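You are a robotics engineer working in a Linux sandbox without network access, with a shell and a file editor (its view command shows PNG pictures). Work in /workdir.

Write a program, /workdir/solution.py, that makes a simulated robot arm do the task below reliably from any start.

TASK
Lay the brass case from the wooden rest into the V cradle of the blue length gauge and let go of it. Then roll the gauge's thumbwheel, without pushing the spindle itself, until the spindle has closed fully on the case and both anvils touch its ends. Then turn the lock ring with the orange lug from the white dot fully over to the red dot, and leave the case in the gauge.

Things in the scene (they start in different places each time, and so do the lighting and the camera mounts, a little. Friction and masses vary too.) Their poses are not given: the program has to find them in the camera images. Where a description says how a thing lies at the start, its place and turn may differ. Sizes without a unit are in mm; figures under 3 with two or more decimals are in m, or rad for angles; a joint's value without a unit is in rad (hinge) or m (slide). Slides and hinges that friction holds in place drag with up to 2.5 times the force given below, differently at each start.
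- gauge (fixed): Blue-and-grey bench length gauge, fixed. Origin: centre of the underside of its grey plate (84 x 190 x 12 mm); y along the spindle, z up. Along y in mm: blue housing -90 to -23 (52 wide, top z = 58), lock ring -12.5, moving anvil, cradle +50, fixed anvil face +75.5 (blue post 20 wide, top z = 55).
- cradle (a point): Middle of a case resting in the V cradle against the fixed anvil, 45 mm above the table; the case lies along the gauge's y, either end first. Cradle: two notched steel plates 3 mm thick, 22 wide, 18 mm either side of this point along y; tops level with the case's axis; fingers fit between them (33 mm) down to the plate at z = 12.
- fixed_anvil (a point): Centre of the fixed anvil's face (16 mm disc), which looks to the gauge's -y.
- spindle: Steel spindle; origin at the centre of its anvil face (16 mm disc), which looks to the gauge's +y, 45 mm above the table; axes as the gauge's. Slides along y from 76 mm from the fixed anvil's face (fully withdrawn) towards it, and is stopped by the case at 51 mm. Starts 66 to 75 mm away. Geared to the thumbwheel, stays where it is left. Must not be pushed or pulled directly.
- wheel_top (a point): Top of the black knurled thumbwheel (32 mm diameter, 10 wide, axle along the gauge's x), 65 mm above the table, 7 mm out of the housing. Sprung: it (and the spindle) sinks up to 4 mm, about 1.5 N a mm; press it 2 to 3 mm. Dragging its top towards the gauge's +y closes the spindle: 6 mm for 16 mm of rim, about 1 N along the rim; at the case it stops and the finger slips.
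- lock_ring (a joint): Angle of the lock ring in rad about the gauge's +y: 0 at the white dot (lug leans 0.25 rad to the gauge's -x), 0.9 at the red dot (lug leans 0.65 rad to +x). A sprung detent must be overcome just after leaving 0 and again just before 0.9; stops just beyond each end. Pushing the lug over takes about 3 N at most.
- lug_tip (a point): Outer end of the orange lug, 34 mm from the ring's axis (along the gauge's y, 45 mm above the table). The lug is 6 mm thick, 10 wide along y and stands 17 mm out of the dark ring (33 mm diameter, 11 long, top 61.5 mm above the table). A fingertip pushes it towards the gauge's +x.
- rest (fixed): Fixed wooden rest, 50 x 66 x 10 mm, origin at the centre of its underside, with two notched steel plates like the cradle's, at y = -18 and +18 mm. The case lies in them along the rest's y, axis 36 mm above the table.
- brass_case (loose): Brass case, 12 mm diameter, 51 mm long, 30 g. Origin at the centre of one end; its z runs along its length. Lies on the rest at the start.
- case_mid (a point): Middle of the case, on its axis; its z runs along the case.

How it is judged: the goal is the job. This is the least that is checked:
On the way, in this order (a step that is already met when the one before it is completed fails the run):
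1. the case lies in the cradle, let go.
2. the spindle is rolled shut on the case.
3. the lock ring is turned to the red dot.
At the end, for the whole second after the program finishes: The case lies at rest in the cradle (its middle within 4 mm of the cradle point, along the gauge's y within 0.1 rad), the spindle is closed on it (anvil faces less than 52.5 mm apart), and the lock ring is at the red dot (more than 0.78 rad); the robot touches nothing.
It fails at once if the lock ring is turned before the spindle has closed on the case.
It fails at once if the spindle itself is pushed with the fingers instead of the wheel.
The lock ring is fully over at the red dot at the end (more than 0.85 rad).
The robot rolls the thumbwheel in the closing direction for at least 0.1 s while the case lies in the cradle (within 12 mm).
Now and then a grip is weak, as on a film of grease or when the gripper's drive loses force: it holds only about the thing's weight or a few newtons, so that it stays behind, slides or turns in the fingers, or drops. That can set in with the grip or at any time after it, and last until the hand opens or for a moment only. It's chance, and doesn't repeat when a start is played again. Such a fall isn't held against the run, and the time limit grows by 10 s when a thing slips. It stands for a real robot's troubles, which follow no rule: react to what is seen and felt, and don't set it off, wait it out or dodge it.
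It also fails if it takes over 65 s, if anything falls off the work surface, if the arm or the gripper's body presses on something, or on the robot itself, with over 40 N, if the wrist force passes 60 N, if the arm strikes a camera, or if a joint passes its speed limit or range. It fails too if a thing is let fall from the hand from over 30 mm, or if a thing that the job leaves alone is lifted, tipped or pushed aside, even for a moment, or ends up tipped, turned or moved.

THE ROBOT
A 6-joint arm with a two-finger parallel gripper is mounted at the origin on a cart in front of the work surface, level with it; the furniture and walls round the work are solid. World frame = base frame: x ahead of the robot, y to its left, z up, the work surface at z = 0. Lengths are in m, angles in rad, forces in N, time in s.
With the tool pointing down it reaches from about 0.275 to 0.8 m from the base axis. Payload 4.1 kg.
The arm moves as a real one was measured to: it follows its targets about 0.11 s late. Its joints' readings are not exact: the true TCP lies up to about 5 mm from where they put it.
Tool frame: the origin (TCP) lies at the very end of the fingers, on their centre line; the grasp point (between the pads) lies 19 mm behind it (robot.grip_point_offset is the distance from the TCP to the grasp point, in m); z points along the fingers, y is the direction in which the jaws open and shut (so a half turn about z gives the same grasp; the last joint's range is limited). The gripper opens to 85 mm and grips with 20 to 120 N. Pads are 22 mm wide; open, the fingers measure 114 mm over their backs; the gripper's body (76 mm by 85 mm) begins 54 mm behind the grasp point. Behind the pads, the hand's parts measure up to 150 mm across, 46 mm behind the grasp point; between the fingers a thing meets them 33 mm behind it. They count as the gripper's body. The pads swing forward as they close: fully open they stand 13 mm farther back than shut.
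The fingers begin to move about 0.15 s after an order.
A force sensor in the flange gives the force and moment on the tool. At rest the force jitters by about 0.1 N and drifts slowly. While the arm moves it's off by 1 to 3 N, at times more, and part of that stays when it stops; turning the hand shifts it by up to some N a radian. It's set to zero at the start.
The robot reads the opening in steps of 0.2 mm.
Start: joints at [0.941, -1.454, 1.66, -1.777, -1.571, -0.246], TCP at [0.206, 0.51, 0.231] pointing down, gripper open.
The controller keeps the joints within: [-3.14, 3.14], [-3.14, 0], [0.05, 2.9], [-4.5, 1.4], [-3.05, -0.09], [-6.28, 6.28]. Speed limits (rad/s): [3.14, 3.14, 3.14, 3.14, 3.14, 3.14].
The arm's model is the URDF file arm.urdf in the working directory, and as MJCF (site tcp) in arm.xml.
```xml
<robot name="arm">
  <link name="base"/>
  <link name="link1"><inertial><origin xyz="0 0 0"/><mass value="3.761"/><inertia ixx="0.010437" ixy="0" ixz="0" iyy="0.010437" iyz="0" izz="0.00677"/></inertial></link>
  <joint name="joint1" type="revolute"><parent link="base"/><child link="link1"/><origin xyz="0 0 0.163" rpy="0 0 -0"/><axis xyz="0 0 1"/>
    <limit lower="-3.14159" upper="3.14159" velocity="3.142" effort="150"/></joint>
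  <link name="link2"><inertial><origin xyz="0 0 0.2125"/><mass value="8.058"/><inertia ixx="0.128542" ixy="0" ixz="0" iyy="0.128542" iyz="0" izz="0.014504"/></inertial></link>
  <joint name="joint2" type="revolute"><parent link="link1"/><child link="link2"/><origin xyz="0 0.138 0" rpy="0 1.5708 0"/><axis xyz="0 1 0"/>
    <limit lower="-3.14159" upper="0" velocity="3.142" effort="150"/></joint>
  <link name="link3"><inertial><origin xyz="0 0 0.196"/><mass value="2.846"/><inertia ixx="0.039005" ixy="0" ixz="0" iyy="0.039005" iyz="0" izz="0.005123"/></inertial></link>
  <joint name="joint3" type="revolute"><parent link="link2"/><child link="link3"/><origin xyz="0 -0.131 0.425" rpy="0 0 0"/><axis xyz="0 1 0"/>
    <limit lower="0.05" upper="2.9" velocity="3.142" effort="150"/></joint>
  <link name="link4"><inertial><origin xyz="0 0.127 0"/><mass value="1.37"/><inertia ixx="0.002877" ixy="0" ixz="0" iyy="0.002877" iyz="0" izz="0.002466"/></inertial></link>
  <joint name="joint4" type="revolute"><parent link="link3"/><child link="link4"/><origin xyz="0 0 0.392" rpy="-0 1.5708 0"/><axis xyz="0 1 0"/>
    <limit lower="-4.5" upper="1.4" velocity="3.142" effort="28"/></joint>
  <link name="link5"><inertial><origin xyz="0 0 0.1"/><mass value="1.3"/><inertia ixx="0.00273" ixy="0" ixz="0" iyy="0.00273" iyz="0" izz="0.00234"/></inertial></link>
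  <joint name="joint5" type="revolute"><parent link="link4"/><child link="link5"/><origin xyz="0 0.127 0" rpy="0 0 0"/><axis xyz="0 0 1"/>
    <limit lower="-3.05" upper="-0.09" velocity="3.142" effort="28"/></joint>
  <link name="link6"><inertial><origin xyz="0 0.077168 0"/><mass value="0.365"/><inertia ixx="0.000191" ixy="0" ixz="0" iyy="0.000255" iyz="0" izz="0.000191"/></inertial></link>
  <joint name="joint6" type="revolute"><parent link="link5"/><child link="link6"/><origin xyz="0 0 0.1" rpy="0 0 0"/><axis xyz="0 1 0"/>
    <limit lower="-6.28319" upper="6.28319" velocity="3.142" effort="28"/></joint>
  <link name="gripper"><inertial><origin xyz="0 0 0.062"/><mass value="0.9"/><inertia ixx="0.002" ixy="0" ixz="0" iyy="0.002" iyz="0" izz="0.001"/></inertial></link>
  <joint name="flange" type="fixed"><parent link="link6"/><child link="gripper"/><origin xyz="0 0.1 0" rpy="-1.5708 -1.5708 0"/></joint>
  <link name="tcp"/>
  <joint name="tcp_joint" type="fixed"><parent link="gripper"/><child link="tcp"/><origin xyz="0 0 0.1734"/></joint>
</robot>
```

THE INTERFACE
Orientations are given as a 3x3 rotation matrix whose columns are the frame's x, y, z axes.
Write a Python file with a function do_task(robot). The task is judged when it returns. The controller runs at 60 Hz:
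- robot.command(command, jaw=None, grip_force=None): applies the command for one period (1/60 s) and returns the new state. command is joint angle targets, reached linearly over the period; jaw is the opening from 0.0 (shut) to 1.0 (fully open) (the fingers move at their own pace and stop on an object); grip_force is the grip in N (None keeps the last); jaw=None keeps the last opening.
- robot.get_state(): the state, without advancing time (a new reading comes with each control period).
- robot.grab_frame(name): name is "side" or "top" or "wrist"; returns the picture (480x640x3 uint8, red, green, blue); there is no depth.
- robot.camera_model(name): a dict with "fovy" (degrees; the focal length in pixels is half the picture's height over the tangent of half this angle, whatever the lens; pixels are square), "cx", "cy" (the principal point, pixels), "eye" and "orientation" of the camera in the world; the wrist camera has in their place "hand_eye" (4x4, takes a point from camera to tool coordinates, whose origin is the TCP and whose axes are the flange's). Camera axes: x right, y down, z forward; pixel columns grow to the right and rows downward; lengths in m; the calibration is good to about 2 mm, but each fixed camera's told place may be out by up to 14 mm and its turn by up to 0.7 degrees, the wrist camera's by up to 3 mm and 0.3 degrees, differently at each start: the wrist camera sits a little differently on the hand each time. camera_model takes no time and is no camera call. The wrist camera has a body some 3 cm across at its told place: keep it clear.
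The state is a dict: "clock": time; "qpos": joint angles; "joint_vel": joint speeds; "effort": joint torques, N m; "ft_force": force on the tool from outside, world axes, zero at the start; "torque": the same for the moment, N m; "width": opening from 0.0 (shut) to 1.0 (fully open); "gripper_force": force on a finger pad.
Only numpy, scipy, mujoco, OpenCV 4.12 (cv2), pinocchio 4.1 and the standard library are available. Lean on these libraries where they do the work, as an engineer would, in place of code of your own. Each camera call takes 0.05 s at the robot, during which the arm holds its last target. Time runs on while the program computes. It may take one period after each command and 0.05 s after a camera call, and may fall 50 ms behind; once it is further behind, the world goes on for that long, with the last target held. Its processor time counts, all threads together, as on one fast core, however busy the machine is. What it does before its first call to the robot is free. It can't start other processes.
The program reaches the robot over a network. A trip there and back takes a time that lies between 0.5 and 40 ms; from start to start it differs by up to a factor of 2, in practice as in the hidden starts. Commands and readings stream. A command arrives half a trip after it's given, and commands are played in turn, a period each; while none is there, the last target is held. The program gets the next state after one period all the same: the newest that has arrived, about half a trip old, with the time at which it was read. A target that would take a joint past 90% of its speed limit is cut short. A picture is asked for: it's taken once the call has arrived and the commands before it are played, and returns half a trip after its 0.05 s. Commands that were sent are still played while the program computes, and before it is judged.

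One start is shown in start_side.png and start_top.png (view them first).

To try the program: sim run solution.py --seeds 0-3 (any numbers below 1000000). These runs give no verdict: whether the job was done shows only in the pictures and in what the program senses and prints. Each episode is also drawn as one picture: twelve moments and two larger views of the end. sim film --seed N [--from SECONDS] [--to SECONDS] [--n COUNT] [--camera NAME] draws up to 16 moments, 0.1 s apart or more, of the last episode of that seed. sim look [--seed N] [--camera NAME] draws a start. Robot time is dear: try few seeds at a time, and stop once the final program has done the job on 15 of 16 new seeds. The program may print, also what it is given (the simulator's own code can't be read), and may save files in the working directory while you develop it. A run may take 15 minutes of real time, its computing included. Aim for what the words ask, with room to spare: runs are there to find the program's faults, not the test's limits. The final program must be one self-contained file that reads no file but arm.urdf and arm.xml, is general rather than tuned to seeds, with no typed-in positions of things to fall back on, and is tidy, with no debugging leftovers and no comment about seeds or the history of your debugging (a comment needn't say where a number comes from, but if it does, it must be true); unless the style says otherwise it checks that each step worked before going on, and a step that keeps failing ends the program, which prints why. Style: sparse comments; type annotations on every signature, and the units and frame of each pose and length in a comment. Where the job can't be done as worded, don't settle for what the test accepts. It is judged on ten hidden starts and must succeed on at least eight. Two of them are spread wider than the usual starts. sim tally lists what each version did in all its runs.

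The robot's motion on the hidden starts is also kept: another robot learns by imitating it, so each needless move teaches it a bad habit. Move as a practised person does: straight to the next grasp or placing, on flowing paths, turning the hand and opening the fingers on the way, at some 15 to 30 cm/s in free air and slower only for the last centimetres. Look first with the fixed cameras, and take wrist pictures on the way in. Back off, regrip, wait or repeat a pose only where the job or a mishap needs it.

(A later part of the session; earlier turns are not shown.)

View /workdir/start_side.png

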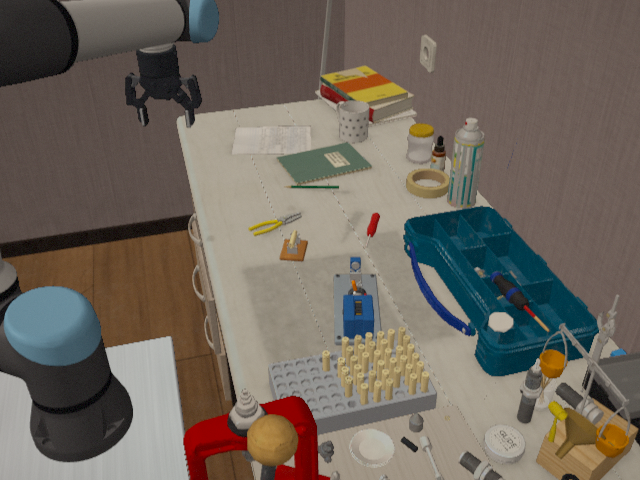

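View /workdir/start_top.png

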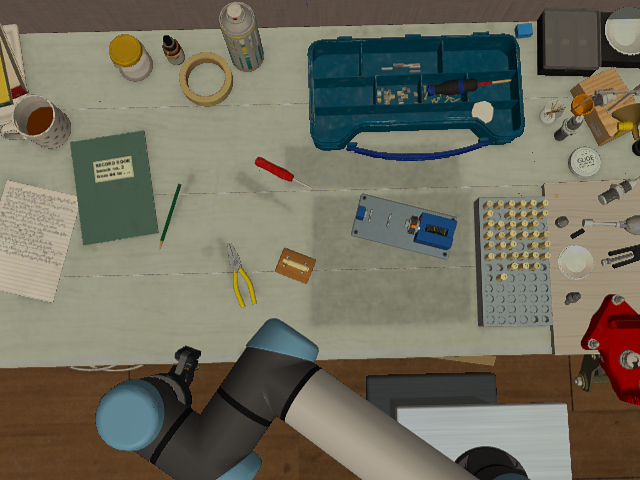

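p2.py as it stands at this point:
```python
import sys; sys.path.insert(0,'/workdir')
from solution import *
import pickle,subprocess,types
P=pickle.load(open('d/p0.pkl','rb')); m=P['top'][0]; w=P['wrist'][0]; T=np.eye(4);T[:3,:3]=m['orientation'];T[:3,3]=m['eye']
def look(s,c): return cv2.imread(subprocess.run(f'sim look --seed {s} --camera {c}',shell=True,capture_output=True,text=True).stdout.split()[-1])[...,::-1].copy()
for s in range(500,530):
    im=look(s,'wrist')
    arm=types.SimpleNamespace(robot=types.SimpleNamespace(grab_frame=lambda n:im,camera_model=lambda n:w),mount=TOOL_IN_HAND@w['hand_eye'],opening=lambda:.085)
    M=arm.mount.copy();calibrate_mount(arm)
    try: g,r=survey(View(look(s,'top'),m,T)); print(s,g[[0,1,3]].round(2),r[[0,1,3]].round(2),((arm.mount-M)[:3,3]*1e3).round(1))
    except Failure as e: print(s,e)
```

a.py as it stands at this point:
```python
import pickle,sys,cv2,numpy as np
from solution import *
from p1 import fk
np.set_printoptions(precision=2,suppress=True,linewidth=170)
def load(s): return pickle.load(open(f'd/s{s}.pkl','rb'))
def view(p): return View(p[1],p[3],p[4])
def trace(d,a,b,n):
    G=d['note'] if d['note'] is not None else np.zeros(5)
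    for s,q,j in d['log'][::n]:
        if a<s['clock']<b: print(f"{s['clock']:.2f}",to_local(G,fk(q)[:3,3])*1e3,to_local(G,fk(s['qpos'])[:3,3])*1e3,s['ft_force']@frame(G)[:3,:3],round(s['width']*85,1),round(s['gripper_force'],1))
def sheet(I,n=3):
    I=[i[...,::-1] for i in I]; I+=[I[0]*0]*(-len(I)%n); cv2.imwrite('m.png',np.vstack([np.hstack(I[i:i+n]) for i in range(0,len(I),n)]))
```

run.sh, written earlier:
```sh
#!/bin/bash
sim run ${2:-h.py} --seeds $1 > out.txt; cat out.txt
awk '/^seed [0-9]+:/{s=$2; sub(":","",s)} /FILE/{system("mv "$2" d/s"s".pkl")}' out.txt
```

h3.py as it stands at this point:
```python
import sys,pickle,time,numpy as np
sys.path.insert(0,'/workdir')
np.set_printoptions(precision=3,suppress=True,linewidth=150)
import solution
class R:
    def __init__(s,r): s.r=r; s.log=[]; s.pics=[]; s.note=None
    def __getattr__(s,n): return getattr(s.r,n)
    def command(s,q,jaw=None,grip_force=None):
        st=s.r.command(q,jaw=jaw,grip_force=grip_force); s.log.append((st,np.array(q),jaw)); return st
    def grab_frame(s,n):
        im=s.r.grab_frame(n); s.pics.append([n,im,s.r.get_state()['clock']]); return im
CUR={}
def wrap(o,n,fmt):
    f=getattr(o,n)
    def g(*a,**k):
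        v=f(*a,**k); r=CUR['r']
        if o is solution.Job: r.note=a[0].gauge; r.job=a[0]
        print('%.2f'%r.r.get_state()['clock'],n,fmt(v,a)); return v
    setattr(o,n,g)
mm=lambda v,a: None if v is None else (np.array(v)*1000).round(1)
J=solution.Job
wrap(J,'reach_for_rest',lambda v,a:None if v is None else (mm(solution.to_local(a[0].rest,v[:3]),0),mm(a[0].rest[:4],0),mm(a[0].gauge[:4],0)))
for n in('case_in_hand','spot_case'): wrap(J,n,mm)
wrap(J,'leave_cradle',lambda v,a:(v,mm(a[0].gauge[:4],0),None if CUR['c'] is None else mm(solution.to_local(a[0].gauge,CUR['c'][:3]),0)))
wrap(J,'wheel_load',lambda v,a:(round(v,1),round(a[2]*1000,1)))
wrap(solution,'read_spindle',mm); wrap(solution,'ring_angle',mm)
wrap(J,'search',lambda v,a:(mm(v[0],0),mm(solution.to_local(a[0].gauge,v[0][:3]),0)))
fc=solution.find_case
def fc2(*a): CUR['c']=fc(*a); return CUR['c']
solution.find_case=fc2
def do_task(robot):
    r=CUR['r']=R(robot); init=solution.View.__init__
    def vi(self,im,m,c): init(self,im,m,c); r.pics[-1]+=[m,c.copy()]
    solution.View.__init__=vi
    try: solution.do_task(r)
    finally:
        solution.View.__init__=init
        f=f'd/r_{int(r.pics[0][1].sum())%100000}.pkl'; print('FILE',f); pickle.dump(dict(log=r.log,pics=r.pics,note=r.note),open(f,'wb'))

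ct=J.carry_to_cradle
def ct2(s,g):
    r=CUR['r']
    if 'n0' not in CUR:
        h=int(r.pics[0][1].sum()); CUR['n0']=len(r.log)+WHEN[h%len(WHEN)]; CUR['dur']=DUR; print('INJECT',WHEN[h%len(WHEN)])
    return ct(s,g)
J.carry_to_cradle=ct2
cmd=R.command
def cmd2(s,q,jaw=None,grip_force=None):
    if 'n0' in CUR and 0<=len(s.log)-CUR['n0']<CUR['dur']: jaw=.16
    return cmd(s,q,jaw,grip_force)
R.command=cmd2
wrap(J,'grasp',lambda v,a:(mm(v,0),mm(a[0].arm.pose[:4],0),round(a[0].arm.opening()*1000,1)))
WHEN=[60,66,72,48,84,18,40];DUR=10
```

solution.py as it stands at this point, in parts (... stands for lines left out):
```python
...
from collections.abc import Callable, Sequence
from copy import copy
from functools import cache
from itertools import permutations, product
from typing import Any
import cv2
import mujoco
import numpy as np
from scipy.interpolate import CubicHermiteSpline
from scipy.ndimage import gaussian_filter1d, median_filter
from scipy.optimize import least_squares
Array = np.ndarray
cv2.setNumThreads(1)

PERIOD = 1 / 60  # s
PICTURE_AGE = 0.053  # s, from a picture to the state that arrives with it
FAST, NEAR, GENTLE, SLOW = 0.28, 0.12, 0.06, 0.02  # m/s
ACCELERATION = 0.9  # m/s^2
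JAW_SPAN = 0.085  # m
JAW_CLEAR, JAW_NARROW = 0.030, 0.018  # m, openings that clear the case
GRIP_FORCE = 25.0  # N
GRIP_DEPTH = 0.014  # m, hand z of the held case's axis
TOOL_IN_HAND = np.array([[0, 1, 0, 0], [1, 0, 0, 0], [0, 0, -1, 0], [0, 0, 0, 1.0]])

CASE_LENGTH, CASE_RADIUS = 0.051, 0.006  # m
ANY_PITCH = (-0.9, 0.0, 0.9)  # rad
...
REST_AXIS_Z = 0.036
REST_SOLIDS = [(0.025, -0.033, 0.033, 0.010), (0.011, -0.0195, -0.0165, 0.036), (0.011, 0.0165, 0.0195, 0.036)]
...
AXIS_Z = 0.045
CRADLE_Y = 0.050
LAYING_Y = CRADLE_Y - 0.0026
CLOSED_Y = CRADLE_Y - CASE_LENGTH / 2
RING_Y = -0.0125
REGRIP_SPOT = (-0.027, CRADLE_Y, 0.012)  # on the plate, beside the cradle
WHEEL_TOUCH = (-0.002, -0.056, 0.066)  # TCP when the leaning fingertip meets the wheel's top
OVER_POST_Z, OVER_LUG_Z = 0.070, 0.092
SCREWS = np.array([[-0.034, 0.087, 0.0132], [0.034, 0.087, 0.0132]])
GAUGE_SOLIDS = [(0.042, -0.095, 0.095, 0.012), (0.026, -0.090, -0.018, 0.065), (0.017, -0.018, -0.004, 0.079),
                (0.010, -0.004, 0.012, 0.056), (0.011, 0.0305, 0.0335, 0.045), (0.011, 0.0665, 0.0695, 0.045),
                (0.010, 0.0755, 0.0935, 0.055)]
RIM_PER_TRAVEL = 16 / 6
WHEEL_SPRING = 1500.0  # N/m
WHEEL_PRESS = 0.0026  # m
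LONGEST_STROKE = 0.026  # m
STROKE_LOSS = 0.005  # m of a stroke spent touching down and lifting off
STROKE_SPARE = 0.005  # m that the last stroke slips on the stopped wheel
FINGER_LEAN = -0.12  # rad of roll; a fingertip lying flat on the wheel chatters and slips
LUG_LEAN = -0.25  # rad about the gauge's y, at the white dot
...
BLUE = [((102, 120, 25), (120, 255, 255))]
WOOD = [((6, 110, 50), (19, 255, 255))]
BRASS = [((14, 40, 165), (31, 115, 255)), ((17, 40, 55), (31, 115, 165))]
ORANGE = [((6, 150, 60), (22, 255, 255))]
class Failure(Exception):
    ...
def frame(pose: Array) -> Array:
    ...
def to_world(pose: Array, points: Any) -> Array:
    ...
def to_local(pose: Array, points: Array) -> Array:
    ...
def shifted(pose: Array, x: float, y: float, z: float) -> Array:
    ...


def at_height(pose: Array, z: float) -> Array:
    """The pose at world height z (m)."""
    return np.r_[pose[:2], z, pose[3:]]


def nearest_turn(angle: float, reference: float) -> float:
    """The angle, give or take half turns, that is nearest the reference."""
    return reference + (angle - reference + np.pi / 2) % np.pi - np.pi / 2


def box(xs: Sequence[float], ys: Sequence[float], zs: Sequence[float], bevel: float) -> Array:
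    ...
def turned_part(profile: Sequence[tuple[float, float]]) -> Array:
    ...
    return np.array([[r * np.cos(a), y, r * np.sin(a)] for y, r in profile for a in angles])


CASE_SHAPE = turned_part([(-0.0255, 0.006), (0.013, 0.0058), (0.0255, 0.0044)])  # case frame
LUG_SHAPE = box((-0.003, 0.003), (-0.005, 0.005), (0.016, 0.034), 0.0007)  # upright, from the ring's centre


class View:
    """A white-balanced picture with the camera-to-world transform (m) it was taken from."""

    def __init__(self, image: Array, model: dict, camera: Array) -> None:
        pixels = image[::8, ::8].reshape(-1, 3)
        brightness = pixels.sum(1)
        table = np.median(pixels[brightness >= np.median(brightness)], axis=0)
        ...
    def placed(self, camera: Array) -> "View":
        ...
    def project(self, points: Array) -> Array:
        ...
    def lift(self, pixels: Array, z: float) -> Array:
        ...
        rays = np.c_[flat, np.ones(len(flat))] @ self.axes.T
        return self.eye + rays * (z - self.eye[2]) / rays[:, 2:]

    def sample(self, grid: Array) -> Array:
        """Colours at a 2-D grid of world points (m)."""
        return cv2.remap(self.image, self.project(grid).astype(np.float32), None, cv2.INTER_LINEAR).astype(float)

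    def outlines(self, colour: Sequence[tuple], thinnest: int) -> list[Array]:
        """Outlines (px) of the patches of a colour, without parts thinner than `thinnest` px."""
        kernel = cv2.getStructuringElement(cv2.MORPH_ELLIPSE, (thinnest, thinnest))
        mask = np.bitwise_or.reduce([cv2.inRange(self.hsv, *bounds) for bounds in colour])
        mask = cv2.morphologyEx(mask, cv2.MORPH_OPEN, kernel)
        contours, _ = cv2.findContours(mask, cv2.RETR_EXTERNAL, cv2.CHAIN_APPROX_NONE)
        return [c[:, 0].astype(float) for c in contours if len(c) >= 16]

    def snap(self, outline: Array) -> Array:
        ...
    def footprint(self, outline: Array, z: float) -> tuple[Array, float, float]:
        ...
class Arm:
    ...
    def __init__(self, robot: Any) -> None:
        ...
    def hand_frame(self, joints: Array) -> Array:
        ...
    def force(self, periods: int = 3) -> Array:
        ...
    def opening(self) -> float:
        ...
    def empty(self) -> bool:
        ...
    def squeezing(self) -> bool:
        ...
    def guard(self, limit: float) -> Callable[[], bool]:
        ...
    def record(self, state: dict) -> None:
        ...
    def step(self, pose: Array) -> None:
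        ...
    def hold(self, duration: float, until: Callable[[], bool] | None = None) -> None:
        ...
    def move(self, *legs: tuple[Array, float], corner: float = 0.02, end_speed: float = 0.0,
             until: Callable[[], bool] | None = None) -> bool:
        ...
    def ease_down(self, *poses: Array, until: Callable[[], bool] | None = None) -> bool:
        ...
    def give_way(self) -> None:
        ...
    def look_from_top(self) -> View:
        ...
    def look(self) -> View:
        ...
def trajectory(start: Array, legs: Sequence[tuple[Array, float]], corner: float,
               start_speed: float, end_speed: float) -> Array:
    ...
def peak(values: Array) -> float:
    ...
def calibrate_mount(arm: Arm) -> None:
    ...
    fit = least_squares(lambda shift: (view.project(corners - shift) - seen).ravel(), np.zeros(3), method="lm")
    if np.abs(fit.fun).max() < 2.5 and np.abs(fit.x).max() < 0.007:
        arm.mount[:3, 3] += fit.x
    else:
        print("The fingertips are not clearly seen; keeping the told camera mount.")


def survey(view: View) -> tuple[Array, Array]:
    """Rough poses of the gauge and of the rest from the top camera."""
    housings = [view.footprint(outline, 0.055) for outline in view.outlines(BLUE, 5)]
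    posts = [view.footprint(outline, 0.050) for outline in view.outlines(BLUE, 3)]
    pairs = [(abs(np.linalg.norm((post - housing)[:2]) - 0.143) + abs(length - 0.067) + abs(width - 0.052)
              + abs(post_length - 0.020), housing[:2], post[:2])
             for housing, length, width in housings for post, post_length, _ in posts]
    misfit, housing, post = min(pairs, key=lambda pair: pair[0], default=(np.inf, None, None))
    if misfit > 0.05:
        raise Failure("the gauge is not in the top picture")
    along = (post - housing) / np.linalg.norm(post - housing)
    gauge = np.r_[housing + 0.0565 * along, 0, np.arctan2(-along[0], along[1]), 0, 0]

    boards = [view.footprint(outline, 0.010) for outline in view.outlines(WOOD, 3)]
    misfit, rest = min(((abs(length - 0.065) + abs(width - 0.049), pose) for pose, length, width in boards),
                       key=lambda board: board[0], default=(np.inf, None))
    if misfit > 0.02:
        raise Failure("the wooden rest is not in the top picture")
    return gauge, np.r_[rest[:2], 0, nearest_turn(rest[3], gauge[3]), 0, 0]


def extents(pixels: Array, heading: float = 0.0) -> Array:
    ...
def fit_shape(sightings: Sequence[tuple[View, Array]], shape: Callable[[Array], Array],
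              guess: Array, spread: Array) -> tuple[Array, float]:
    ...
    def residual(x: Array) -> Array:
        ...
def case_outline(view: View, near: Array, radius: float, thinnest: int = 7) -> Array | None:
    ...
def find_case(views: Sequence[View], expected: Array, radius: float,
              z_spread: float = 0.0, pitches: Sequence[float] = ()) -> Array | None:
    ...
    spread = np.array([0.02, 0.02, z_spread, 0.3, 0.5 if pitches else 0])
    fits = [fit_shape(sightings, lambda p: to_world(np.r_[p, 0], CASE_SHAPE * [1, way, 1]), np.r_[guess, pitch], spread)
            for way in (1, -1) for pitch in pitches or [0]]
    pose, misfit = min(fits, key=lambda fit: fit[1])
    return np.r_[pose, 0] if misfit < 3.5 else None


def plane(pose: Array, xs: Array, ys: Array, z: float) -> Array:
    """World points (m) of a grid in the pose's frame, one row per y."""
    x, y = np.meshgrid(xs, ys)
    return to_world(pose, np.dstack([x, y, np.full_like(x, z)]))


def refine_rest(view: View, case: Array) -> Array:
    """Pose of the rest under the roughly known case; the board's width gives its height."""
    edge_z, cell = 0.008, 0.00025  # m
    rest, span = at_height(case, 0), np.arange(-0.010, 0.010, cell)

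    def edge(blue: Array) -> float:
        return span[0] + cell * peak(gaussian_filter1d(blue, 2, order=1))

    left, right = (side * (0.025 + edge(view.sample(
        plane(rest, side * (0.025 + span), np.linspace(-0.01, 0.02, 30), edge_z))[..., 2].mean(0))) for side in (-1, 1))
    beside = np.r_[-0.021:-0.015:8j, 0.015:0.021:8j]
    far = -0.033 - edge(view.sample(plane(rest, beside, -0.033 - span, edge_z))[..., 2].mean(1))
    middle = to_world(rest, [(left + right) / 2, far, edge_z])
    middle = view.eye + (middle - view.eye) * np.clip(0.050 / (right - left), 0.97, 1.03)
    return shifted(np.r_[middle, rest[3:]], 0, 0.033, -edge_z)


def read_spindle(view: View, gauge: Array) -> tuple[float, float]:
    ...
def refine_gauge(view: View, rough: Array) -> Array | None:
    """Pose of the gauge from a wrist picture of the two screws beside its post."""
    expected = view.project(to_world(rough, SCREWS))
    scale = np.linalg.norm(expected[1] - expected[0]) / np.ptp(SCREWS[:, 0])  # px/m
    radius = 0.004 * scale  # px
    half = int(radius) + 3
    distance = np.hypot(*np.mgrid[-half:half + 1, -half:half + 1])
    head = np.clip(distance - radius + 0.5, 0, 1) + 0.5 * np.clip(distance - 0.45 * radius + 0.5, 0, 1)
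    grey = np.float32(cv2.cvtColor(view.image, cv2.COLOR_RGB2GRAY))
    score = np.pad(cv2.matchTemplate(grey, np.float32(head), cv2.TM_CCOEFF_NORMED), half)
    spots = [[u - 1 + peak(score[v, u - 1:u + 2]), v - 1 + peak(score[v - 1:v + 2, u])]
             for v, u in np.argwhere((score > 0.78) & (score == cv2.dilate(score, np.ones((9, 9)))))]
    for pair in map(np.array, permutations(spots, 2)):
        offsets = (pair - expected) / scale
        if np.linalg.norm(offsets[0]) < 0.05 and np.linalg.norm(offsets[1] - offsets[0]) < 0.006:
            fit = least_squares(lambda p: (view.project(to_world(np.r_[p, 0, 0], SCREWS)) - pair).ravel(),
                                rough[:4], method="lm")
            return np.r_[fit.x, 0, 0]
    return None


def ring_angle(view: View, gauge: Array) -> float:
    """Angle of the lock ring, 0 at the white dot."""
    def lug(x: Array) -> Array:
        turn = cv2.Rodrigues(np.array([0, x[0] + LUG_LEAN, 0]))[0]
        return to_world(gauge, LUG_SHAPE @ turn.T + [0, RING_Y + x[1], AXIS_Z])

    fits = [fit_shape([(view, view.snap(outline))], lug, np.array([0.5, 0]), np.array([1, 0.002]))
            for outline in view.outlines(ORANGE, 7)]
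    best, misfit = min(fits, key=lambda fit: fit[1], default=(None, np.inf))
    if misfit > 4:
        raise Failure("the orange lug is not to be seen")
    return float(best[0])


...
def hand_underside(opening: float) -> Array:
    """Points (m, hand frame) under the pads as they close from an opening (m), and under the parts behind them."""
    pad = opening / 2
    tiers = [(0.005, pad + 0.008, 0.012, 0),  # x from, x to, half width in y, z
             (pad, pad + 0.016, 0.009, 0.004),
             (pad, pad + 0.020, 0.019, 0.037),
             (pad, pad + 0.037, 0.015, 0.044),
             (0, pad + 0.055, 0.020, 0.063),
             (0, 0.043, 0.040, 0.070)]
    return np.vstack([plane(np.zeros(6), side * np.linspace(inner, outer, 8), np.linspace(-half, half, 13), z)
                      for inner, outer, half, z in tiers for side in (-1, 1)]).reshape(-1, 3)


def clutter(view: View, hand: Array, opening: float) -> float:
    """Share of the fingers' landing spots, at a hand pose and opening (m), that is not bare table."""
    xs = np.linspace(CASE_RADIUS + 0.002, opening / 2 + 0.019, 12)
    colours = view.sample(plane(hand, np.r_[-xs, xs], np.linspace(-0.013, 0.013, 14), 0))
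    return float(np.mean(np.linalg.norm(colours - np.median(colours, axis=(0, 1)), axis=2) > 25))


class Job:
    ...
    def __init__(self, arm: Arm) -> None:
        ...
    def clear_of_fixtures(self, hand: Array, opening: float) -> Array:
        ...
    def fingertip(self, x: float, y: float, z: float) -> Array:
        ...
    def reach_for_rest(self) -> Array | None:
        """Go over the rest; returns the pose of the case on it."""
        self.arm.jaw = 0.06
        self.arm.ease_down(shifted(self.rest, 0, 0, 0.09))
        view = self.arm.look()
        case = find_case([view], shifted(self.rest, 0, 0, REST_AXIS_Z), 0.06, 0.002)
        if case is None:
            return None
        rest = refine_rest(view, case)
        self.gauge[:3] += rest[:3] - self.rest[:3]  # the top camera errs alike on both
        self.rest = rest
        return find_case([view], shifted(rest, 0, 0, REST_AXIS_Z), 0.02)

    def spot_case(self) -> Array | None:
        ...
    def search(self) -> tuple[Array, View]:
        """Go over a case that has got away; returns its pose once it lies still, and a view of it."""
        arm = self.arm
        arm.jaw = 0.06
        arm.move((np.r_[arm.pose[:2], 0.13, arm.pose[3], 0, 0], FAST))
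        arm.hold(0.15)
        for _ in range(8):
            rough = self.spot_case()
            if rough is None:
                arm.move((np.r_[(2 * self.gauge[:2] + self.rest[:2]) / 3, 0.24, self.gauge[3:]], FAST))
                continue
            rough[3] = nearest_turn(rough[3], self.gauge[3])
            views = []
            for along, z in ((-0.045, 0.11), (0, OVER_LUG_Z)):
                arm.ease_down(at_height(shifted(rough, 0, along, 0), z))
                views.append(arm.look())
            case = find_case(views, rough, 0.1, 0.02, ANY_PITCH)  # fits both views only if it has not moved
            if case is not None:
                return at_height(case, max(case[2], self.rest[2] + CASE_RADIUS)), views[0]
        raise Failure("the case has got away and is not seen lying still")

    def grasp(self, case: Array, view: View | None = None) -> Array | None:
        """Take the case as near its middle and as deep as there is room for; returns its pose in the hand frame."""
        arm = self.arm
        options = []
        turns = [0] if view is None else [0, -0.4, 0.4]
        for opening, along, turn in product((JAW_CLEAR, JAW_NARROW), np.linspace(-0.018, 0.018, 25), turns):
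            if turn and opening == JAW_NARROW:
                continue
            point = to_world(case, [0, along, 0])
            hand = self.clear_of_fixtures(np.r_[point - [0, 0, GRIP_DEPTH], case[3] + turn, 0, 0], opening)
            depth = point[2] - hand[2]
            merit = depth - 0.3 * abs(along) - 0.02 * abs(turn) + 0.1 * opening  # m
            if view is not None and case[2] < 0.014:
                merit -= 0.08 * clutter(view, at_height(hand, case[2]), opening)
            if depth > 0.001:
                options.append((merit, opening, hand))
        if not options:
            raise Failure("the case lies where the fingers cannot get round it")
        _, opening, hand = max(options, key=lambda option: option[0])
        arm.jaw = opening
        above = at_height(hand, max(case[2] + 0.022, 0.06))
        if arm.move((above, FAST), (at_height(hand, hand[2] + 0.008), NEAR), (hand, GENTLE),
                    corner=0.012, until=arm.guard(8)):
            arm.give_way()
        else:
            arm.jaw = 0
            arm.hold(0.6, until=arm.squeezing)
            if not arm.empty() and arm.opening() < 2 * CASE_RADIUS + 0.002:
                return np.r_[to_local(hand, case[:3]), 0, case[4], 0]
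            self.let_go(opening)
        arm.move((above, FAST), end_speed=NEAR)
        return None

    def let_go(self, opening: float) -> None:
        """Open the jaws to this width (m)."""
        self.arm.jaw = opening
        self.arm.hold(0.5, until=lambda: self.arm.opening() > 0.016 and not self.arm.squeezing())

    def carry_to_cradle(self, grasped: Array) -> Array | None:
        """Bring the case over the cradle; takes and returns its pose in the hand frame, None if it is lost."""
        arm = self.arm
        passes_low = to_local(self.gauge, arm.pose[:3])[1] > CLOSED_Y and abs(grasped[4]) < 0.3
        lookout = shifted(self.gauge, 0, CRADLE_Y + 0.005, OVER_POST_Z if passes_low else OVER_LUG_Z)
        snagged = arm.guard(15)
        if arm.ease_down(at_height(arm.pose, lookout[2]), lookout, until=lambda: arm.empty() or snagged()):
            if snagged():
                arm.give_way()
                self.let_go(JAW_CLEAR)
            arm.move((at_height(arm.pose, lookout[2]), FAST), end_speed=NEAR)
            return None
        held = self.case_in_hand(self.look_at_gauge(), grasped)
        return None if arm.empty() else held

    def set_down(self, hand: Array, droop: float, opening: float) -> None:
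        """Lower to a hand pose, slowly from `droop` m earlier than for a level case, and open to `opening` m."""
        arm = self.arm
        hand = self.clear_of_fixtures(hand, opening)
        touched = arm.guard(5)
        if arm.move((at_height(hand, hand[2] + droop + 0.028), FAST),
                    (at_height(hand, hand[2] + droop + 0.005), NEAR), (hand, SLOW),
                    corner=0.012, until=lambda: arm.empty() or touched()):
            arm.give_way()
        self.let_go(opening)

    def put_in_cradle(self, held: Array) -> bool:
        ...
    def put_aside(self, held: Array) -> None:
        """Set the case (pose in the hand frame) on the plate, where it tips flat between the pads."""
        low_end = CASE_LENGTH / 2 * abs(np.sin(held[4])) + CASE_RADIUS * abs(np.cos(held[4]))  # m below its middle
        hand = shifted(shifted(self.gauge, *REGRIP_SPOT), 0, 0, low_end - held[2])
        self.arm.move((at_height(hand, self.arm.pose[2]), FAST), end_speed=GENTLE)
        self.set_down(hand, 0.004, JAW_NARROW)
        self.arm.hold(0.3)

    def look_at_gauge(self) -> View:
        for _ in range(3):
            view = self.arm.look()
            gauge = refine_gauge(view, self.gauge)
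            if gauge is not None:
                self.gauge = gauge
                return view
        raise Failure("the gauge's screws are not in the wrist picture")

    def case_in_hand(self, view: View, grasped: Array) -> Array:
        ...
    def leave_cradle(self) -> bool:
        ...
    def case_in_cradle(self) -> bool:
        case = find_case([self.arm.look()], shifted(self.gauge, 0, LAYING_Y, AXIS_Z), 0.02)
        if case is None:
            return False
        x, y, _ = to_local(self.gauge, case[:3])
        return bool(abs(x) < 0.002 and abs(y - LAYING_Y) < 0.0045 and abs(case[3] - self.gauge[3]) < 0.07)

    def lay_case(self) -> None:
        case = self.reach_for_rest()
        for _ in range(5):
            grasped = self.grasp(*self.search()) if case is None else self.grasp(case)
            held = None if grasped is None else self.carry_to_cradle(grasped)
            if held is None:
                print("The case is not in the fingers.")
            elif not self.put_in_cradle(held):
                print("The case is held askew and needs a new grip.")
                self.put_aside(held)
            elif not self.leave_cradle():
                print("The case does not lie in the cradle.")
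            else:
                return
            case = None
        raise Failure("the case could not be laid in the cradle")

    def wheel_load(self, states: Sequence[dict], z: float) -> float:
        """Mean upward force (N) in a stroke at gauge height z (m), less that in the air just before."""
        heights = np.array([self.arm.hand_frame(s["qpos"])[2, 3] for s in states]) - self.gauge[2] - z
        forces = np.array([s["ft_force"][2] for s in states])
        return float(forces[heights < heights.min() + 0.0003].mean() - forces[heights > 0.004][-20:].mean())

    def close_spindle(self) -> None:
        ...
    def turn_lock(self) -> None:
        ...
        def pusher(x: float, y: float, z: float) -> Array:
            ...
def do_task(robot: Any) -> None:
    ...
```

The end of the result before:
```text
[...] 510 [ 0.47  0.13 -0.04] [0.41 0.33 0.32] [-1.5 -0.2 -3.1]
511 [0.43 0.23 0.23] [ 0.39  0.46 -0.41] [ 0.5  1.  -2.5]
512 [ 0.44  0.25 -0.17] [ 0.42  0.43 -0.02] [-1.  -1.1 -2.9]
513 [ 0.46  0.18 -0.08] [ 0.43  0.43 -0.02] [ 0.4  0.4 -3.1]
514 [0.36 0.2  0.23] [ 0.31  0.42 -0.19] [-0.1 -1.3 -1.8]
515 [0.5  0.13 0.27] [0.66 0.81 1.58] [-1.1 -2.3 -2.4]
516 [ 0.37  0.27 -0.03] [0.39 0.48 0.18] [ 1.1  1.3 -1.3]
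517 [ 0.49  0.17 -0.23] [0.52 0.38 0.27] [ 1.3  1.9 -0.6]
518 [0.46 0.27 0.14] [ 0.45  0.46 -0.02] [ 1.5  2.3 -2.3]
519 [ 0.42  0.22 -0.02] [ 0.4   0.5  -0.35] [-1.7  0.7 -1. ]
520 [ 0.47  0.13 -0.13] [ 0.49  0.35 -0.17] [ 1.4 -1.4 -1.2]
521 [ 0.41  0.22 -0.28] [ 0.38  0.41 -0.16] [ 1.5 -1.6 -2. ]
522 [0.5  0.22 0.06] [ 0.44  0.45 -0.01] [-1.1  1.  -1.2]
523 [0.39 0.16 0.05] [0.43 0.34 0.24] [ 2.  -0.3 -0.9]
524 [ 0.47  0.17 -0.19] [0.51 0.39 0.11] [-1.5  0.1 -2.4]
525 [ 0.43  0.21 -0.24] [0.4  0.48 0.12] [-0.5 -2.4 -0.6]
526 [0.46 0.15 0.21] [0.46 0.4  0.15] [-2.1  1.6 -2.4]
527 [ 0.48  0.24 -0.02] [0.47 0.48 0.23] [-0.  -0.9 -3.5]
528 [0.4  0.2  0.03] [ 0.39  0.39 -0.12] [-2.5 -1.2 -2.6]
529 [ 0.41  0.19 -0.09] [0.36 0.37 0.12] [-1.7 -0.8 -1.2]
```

```bash
cd /workdir; sed -i '/^for s in range/,$d' p2.py; python -c "
from p2 import *
from a import sheet
v=View(look(515,'top'),m,T); im=v.image.copy()
for o in v.outlines(WOOD,3): print(v.footprint(o,.01)); o=o.astype(int); im[o[:,1],o[:,0]]=(0,0,255)
sheet([im,cv2.resize(v.image[160:280,240:400],None,fx=4,fy=4,interpolation=0),look(514,'top')])"
```

View /workdir/m.png

```text
(array([-0.  ,  0.33,  0.01, -0.66,  0.  ,  0.  ]), 0.16812118530273437, 0.09971148681640625)
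(array([ 0.1 ,  0.74,  0.01, -0.02,  0.  ,  0.  ]), 0.3741825866699219, 0.2120582275390625)
(array([0.17, 0.49, 0.01, 0.96, 0.  , 0.  ]), 0.1292491455078125, 0.06696500396728515)
(array([ 0.1 ,  0.01,  0.01, -0.05,  0.  ,  0.  ]), 0.5662266845703126, 0.22569313049316406)
(array([ 0.48,  0.39,  0.01, -0.12,  0.  ,  0.  ]), 0.06344993209838867, 0.03812013244628906)
(array([ 0.51,  0.4 ,  0.01, -0.02,  0.  ,  0.  ]), 0.04575899505615234, 0.015377269744873048)
(array([ 0.66,  0.81,  0.01, -1.56,  0.  ,  0.  ]), 0.054487045288085935, 0.048087284088134764)
(array([ 0.66, -0.24,  0.01, -0.82,  0.  ,  0.  ]), 0.11372257232666015, 0.061379589080810544)
(array([ 0.72, -0.28,  0.01,  0.31,  0.  ,  0.  ]), 0.04123514175415039, 0.009862700462341308)
(array([ 0.73, -0.28,  0.01,  0.39,  0.  ,  0.  ]), 0.03609746551513672, 0.004853594303131104)
(array([ 0.73, -0.26,  0.01,  0.41,  0.  ,  0.  ]), 0.042213188171386716, 0.0043467340469360355)
(array([ 0.8 ,  0.57,  0.01, -0.81,  0.  ,  0.  ]), 0.015371191024780273, 0.008263968467712402)
```

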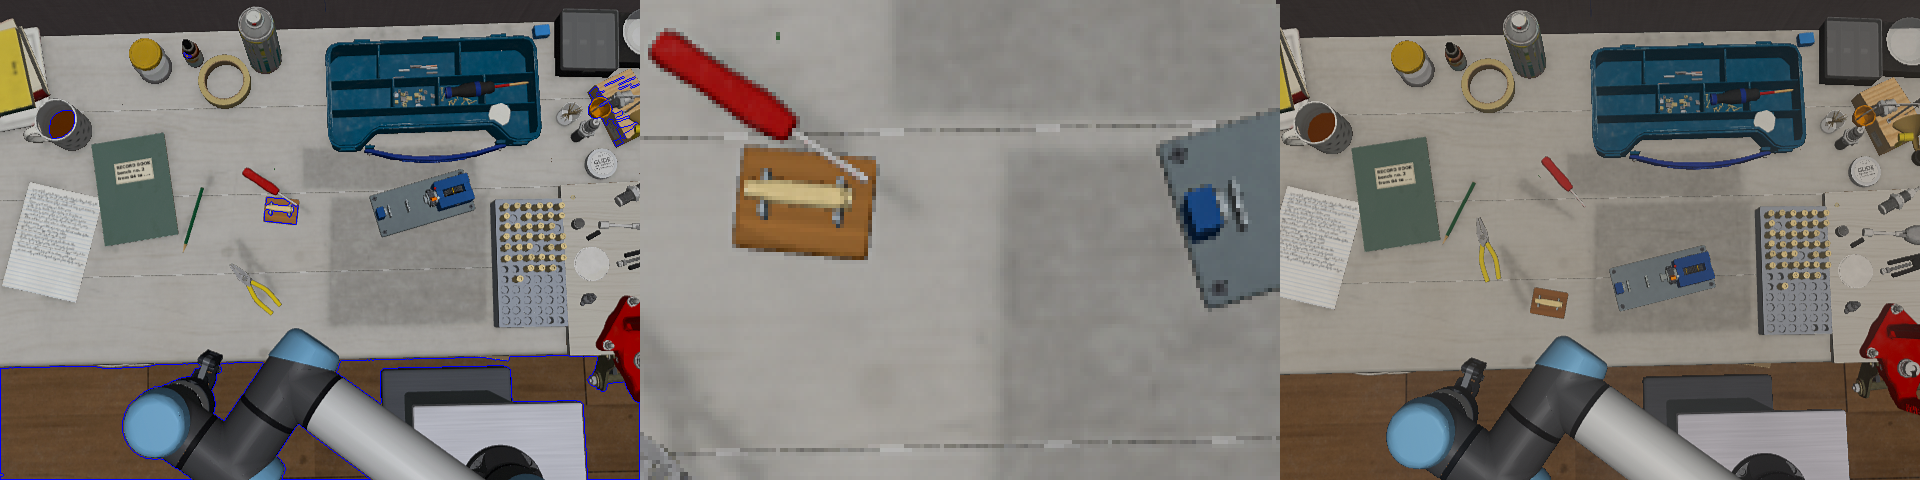

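```bash
cd /workdir; python - <<'E'
s=open('solution.py').read()
def rep(a,b,n=1):
    global s
    assert s.count(a)==n,(a,s.count(a))
    s=s.replace(a,b)
def cut(a,b,new):
    global s
    i=s.index(a); j=s.index(b,i); old=s[i:j]; s=s[:i]+new+s[j:]; return old
p=cut("def plane(","def refine_rest","")
rep("def nearest_turn",p+"def nearest_turn")
cut("    boards = [","    return gauge, np.r_","""    candidates = [view.footprint(outline, z)[0] for colour, z in ((WOOD, 0.010), (BRASS, REST_AXIS_Z))
                  for outline in view.outlines(colour, 3)]
    likeness, rest = max(((rest_likeness(view, at_height(pose, 0)), pose) for pose in candidates),
                         key=lambda candidate: candidate[0], default=(0, None))
    if likeness < 0.3:
        raise Failure("no case on a wooden rest is in the top picture")
""")
rep("def survey(",'''def rest_likeness(view: View, rest: Array) -> float:
    """From 0 to 1, how well the picture shows brass with wood on both sides at this pose of the rest."""
    along = np.linspace(-1, 1, 20)
    wood = [view.share(WOOD, plane(rest, side * np.linspace(0.012, 0.021, 4), 0.03 * along, 0.010))
            for side in (-1, 1)]
    return min(wood) * view.share(BRASS, plane(rest, np.linspace(-0.002, 0.002, 3), 0.021 * along, REST_AXIS_Z))


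def survey(''')
rep("class View:",'''def colour_mask(hsv: Array, colour: Sequence[tuple]) -> Array:
    return np.bitwise_or.reduce([cv2.inRange(hsv, *bounds) for bounds in colour])


class View:''')
rep("        mask = np.bitwise_or.reduce([cv2.inRange(self.hsv, *bounds) for bounds in colour])\n        mask = cv2.morphologyEx(mask,","        mask = cv2.morphologyEx(colour_mask(self.hsv, colour),")
rep("    def outlines(",'''    def share(self, colour: Sequence[tuple], grid: Array) -> float:
        """Share of a 2-D grid of world points (m) that shows the colour."""
        hsv = cv2.remap(self.hsv, self.project(grid).astype(np.float32), None, cv2.INTER_NEAREST)
        return float(np.mean(colour_mask(hsv, colour) > 0))

    def outlines(''')
cut("    spots = [[","def ring_angle",'''    spots = [(score[v, u], [u - 1 + peak(score[v, u - 1:u + 2]), v - 1 + peak(score[v - 1:v + 2, u])])
             for v, u in np.argwhere((score > 0.6) & (score == cv2.dilate(score, np.ones((9, 9)))))]
    best, screws = 1.5, None
    for (left_score, left), (right_score, right) in permutations(spots, 2):
        offsets = ([left, right] - expected) / scale  # m
        if (left_score + right_score > best and np.linalg.norm(offsets[0]) < 0.04
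                and np.linalg.norm(offsets[1] - offsets[0]) < 0.006):
            best, screws = left_score + right_score, [left, right]
    if screws is None:
        return None
    fit = least_squares(lambda p: (view.project(to_world(np.r_[p, 0, 0], SCREWS)) - screws).ravel(),
                        rough[:4], method="lm")
    return np.r_[fit.x, 0, 0]


''')
rep("JAW_CLEAR, JAW_NARROW = 0.030, 0.018  # m, openings that clear the case","JAW_NARROW, JAW_CLEAR, JAW_ENDWISE = 0.018, 0.030, 0.060  # m, openings that clear the case")
rep("arm.jaw = 0.06\n","arm.jaw = JAW_ENDWISE\n",2)
rep("    tiers = [(0.005, pad + 0.008, 0.012, 0),  # x from, x to, half width in y, z\n             (pad, pad + 0.016, 0.009, 0.004),","    shut, setback = (CASE_LENGTH / 2, 0.003) if opening > CASE_LENGTH else (CASE_RADIUS, 0)\n    tiers = [(shut - 0.001, pad + 0.008, 0.012, setback),  # x from, x to, half width in y, z\n             (pad, pad + 0.016, 0.009, setback + 0.004),")
rep("(0, pad + 0.055, 0.020","(0, min(pad + 0.055, 0.075), 0.020")
cut("    def grasp(","        above = at_height",'''    def choose_grasp(self, case: Array, view: View | None) -> tuple[Array, float]:
        """Hand pose and opening (m): across the case, deep and near its middle if there is room, else by its ends."""
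        grips = [(JAW_CLEAR, 0.0)]  # opening, turn
        if view is not None:
            endwise = nearest_turn(case[3] + np.pi / 2, self.rest[3]) - case[3]
            grips += [(JAW_NARROW, 0.0), (JAW_CLEAR, -0.4), (JAW_CLEAR, 0.4), (JAW_ENDWISE, endwise)]
        options = []
        for (opening, turn), offset in product(grips, np.linspace(-0.015, 0.015, 21)):
            if opening == JAW_ENDWISE and abs(offset) > 0.008:
                continue
            point = case[:3] if opening == JAW_ENDWISE else to_world(case, [0, offset, 0])
            hand = np.r_[point - [0, 0, GRIP_DEPTH], case[3] + turn, 0, 0]
            hand = self.clear_of_fixtures(shifted(hand, 0, offset, 0) if opening == JAW_ENDWISE else hand, opening)
            depth = point[2] - hand[2]
            merit = depth - 0.3 * abs(offset) - 0.02 * abs(turn) + 0.1 * opening  # m
            if view is not None and case[2] < 0.014:
                merit -= 0.08 * clutter(view, at_height(hand, case[2]), opening)
            if depth > 0.001:
                options.append((merit, hand, opening))
        if not options:
            raise Failure("the case lies where the fingers cannot get round it")
        return max(options, key=lambda option: option[0])[1:]

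    def grasp(self, case: Array, view: View | None = None) -> Array | None:
        """Take the case at this pose (a stray one comes with a view); returns its pose in the hand frame."""
        arm = self.arm
        hand, opening = self.choose_grasp(case, view)
        thickness = CASE_LENGTH if opening == JAW_ENDWISE else 2 * CASE_RADIUS
        arm.jaw = opening
''')
rep("if not arm.empty() and arm.opening() < 2 * CASE_RADIUS + 0.002:","if -0.006 < arm.opening() - thickness < 0.002:")
rep("case[:3]), 0, case[4], 0]","case[:3]), case[3] - hand[3], case[4], 0]")
rep("above = at_height(hand, max(case[2] + 0.022, 0.06))","above = at_height(hand, case[2] + 0.024 if view is None else OVER_LUG_Z - 0.005)")
rep("        if arm.move((above, FAST), (at_height(hand, hand[2] + 0.008)","        if abs(hand[3] - arm.pose[3]) > 0.7:  # a long turn shifts the force reading, so it comes before the guard\n            arm.move((at_height(hand, OVER_LUG_Z), FAST), end_speed=GENTLE)\n        if arm.move((above, FAST), (at_height(hand, hand[2] + 0.008)")
rep("np.linspace(CASE_RADIUS + 0.002, opening / 2 + 0.019, 12)","np.linspace((CASE_LENGTH / 2 if opening > CASE_LENGTH else CASE_RADIUS) + 0.002, opening / 2 + 0.019, 12)")
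cut("    def carry_to_cradle","    def set_down",'''    def carry(self, goal: Array) -> bool:
        """Lift the case and bring the hand to this pose; false if the case is lost or caught on the way."""
        arm = self.arm
        snagged = arm.guard(15)
        if not arm.ease_down(at_height(arm.pose, goal[2]), goal, until=lambda: arm.empty() or snagged()):
            return True
        if snagged():
            arm.give_way()
            self.let_go(arm.opening() + 0.012)
        arm.move((at_height(arm.pose, goal[2]), FAST), end_speed=NEAR)
        return False

    def carry_to_cradle(self, grasped: Array) -> Array | None:
        """Bring the case over the cradle; takes and returns its pose in the hand frame, None if it is lost."""
        passes_low = to_local(self.gauge, self.arm.pose[:3])[1] > CLOSED_Y and abs(grasped[4]) < 0.3
        if not self.carry(shifted(self.gauge, 0, CRADLE_Y + 0.005, OVER_POST_Z if passes_low else OVER_LUG_Z)):
            return None
        held = self.case_in_hand(self.look_at_gauge(), grasped)
        return None if self.arm.empty() else held

''')
rep("self.arm.opening() > 0.016 and not","self.arm.opening() > free and not")
rep("        self.arm.jaw = opening\n        self.arm.hold(0.5","        free = self.arm.opening() + 0.005  # m\n        self.arm.jaw = opening\n        self.arm.hold(0.5")
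rep("0, 0, low_end - held[2])","0, np.clip(-held[1], -0.003, 0.003), low_end - held[2])")
rep("    def look_at_gauge",'''    def put_on_rest(self, held: Array) -> None:
        """Return a case held by its ends (pose in the hand frame) to the rest."""
        hand = shifted(self.rest, 0, 0, REST_AXIS_Z + 0.003)
        hand[3] = nearest_turn(self.rest[3] + np.pi / 2, self.arm.pose[3])
        hand = shifted(hand, 0, -held[1], -held[2])
        if self.carry(at_height(hand, OVER_LUG_Z)):
            self.set_down(hand, 0, JAW_ENDWISE)

    def look_at_gauge''')
cut("    def lay_case","    def wheel_load",'''    def deliver(self, grasped: Array) -> bool:
        """Take the case (pose in the hand frame) to the cradle; false if it must be picked up again."""
        if self.arm.opening() > JAW_CLEAR:
            print("The case is held by its ends and needs a new grip.")
            self.put_on_rest(grasped)
        elif (held := self.carry_to_cradle(grasped)) is None:
            print("The case slipped from the fingers.")
        elif not self.put_in_cradle(held):
            print("The case is held askew and needs a new grip.")
            self.put_aside(held)
        elif not self.leave_cradle():
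            print("The case does not lie in the cradle.")
        else:
            return True
        return False

    def lay_case(self) -> None:
        case = self.reach_for_rest()
        for _ in range(6):
            grasped = self.grasp(*self.search()) if case is None else self.grasp(case)
            if grasped is None:
                print("The grasp missed the case.")
            elif self.deliver(grasped):
                return
            case = None
        raise Failure("the case could not be laid in the cradle")

''')
open('solution.py','w').write(s)
E
python -c "
from p2 import *
import glob,solution as S
L=[]
for f in sorted(glob.glob('pics/look_*.png')):
    im=cv2.imread(f)[...,::-1].copy()
    if np.abs(im.astype(int)-P['top'][1]).mean()>36: continue
    v=View(im,m,T)
    try:
        g,r=survey(v); sc=[(rest_likeness(v,at_height(v.footprint(o,z)[0],0)),v.footprint(o,z)[0]) for c,z in((WOOD,.01),(BRASS,.036)) for o in v.outlines(c,3)]
        L.append((round(rest_likeness(v,r),2),round(max(a for a,p in sc if np.linalg.norm(p[:2]-r[:2])>.05),2)))
    except Failure as e: print(f,e)
print(len(L),sorted(L)[:6],max(l[1] for l in L))
from a import *
print([int(np.percentile(view(pickle.load(open(f,'rb'))['pics'][2]).hsv[:300,:,1],70)) for f in glob.glob('d/s*.pkl')])
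"
(cat h.py inj.txt; echo "WHEN=[60,66,72,48,84,18,40];DUR=10") > h3.py; ./run.sh 31-33 h3.py | grep -v -e FILE -e wheel_load -e drawn
```

```text
35 [(0.79, 0.27), (0.79, 0.27), (0.82, 0.24), (0.86, 0.32), (0.9, 0.34), (0.92, 0.14)] 0.35
[25, 17, 10, 5, 7, 8, 5, 7, 8, 9, 7, 21, 3, 7, 17, 6, 16, 17, 14, 5, 3, 12, 11, 8, 10, 22, 11, 5, 7]
seed 31: ran (20.22 s, 0.05 s of it while the program computed)
  peaks (forces smoothed over 0.04 s; joint_speed as a share of its limit): {'wrist_N': 8.53, 'joint_speed': 0.59}
  printed:
    1.70 reach_for_rest (array([-0.1, -1.2, 36. ]), array([ 400.5,  412.9,    0. , -269.2]), array([428.4, 186.9,   0. , -24.3]))
    2.68 grasp (array([ 0.,  0., 14.,  0.,  0.,  0.]), array([ 400.1,  411.8,   22. , -269.5]), 10.9)
    INJECT 72
    4.17 case_in_hand [ -0.3   2.1  -0.   -8.2 105.7   0. ]
    5.27 leave_cradle (False, array([428.2, 185. ,   0.6, -24.4]), None)
    The case does not lie in the cradle.
    5.87 spot_case [ 501.7  267.9   20.  1167.7    0.     0. ]
    7.96 search (array([ 505.5,  268.1,    7.3, 1184.5,  166.4,    0. ]), array([75.3, 85. ,  6.7]))
    9.26 grasp (array([  0. ,   0. ,   5.3,   0. , 166.4,   0. ]), array([ 505.5,  268.1,    2. , 1184.5]), 10.7)
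    10.94 case_in_hand [-0.   1.1  1.8  5.8  1.1  0. ]
    12.36 leave_cradle (True, array([428.2, 185. ,   0.5, -24.6]), array([ 0.1, 46.3, 45. ]))
    13.95 read_spindle [16.6 22.1]
    15.17 read_spindle [24.7 24.7]
    16.01 read_spindle [24.7 24.7]
    18.91 ring_angle 910.8
seed 32: ran (26.0 s)
  peaks (forces smoothed over 0.04 s; joint_speed as a share of its limit): {'wrist_N': 22.47, 'joint_speed': 0.59}
  printed:
    1.96 reach_for_rest (array([ 0. , -0.5, 36. ]), array([506.4, 461.4,   1.1, 129.4]), array([ 480. ,  207.8,    1.1, -110.8]))
    3.01 grasp (array([ 0.,  0., 14.,  0.,  0.,  0.]), array([506.5, 460.9,  23.1, 129.4]), 10.9)
    INJECT 18
    The case slipped from the fingers.
    4.44 spot_case [ 511.3  461.8   20.  -915.8    0.     0. ]
    6.30 search (array([ 511.2,  460.9,   17.4, -921.3,   91.9,    0. ]), array([  3. , 255. ,  16.2]))
    8.45 grasp (array([    0. ,     0. ,     7.2, -1570.8,    91.9,     0. ]), array([511.2, 460.9,  10.1, 649.5]), 49.7)
    The case is held by its ends and needs a new grip.
    11.75 spot_case [511.  462.7  20.  107.6   0.    0. ]
    13.93 search (array([506.5, 461.3,  36.9, 127.6,  77.2,   0. ]), array([ -1.7, 254.9,  35.7]))
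    15.03 grasp (array([ 0. ,  0. , 14. ,  0. , 77.2,  0. ]), array([506.5, 461.3,  22.9, 127.6]), 10.9)
    16.63 case_in_hand [ 0.1 -0.1 14.  -3.2  0.   0. ]
    18.08 leave_cradle (True, array([ 481.5,  207.9,    0.8, -115.2]), array([ 0.1, 46.7, 45. ]))
    19.68 read_spindle [16.1 23.1]
    20.90 read_spindle [23.9 23.9]
    21.78 read_spindle [24.9 24.9]
    24.68 ring_angle 924.7
seed 33: ran (26.88 s, 0.05 s of it while the program computed)
  peaks (forces smoothed over 0.04 s; joint_speed as a share of its limit): {'wrist_N': 5.74, 'joint_speed': 0.6}
  printed:
    1.63 reach_for_rest (array([ 0. , -1.1, 36. ]), array([405.7, 455.9,   0.5,  25.5]), array([ 408.8,  237.8,    0.5, -153.6]))
    2.60 grasp (array([ 0.,  0., 14.,  0.,  0.,  0.]), array([405.8, 454.8,  22.5,  26.5]), 10.9)
    INJECT 40
    The case slipped from the fingers.
    4.50 spot_case [ 408.8  416.6   20.  1568.3    0.     0. ]
    6.72 search (array([  413.8,   416.8,     7.8, -1536.6,   119.4,     0. ]), array([-22.5, 177.7,   7.3]))
    9.02 grasp (array([   -0. ,     7.5,     8.3, -1570.8,   119.4,     0. ]), array([414. , 409.3,  -0.5,  34.2]), 49.7)
    The case is held by its ends and needs a new grip.
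    12.64 spot_case [409.4 456.4  20.   26.6   0.    0. ]
    14.79 search (array([405.8, 455.8,  38.5,  29.1, 142.8,   0. ]), array([-36.4, 215. ,  38. ]))
    15.84 grasp (array([  0. ,   0. ,  14. ,   0. , 142.8,   0. ]), array([405.8, 455.8,  24.5,  29.1]), 10.7)
    17.30 case_in_hand [ 0.2 -0.1  9.3 -0.7 -6.1  0. ]
    18.73 leave_cradle (True, array([ 408.6,  238.7,    0.7, -155.7]), array([ 0. , 45.8, 45. ]))
    20.33 read_spindle [11.6 22.9]
    21.54 read_spindle [19.8 22.8]
    22.68 read_spindle [24.4 24.4]
    25.57 ring_angle 921.0
3 run
```

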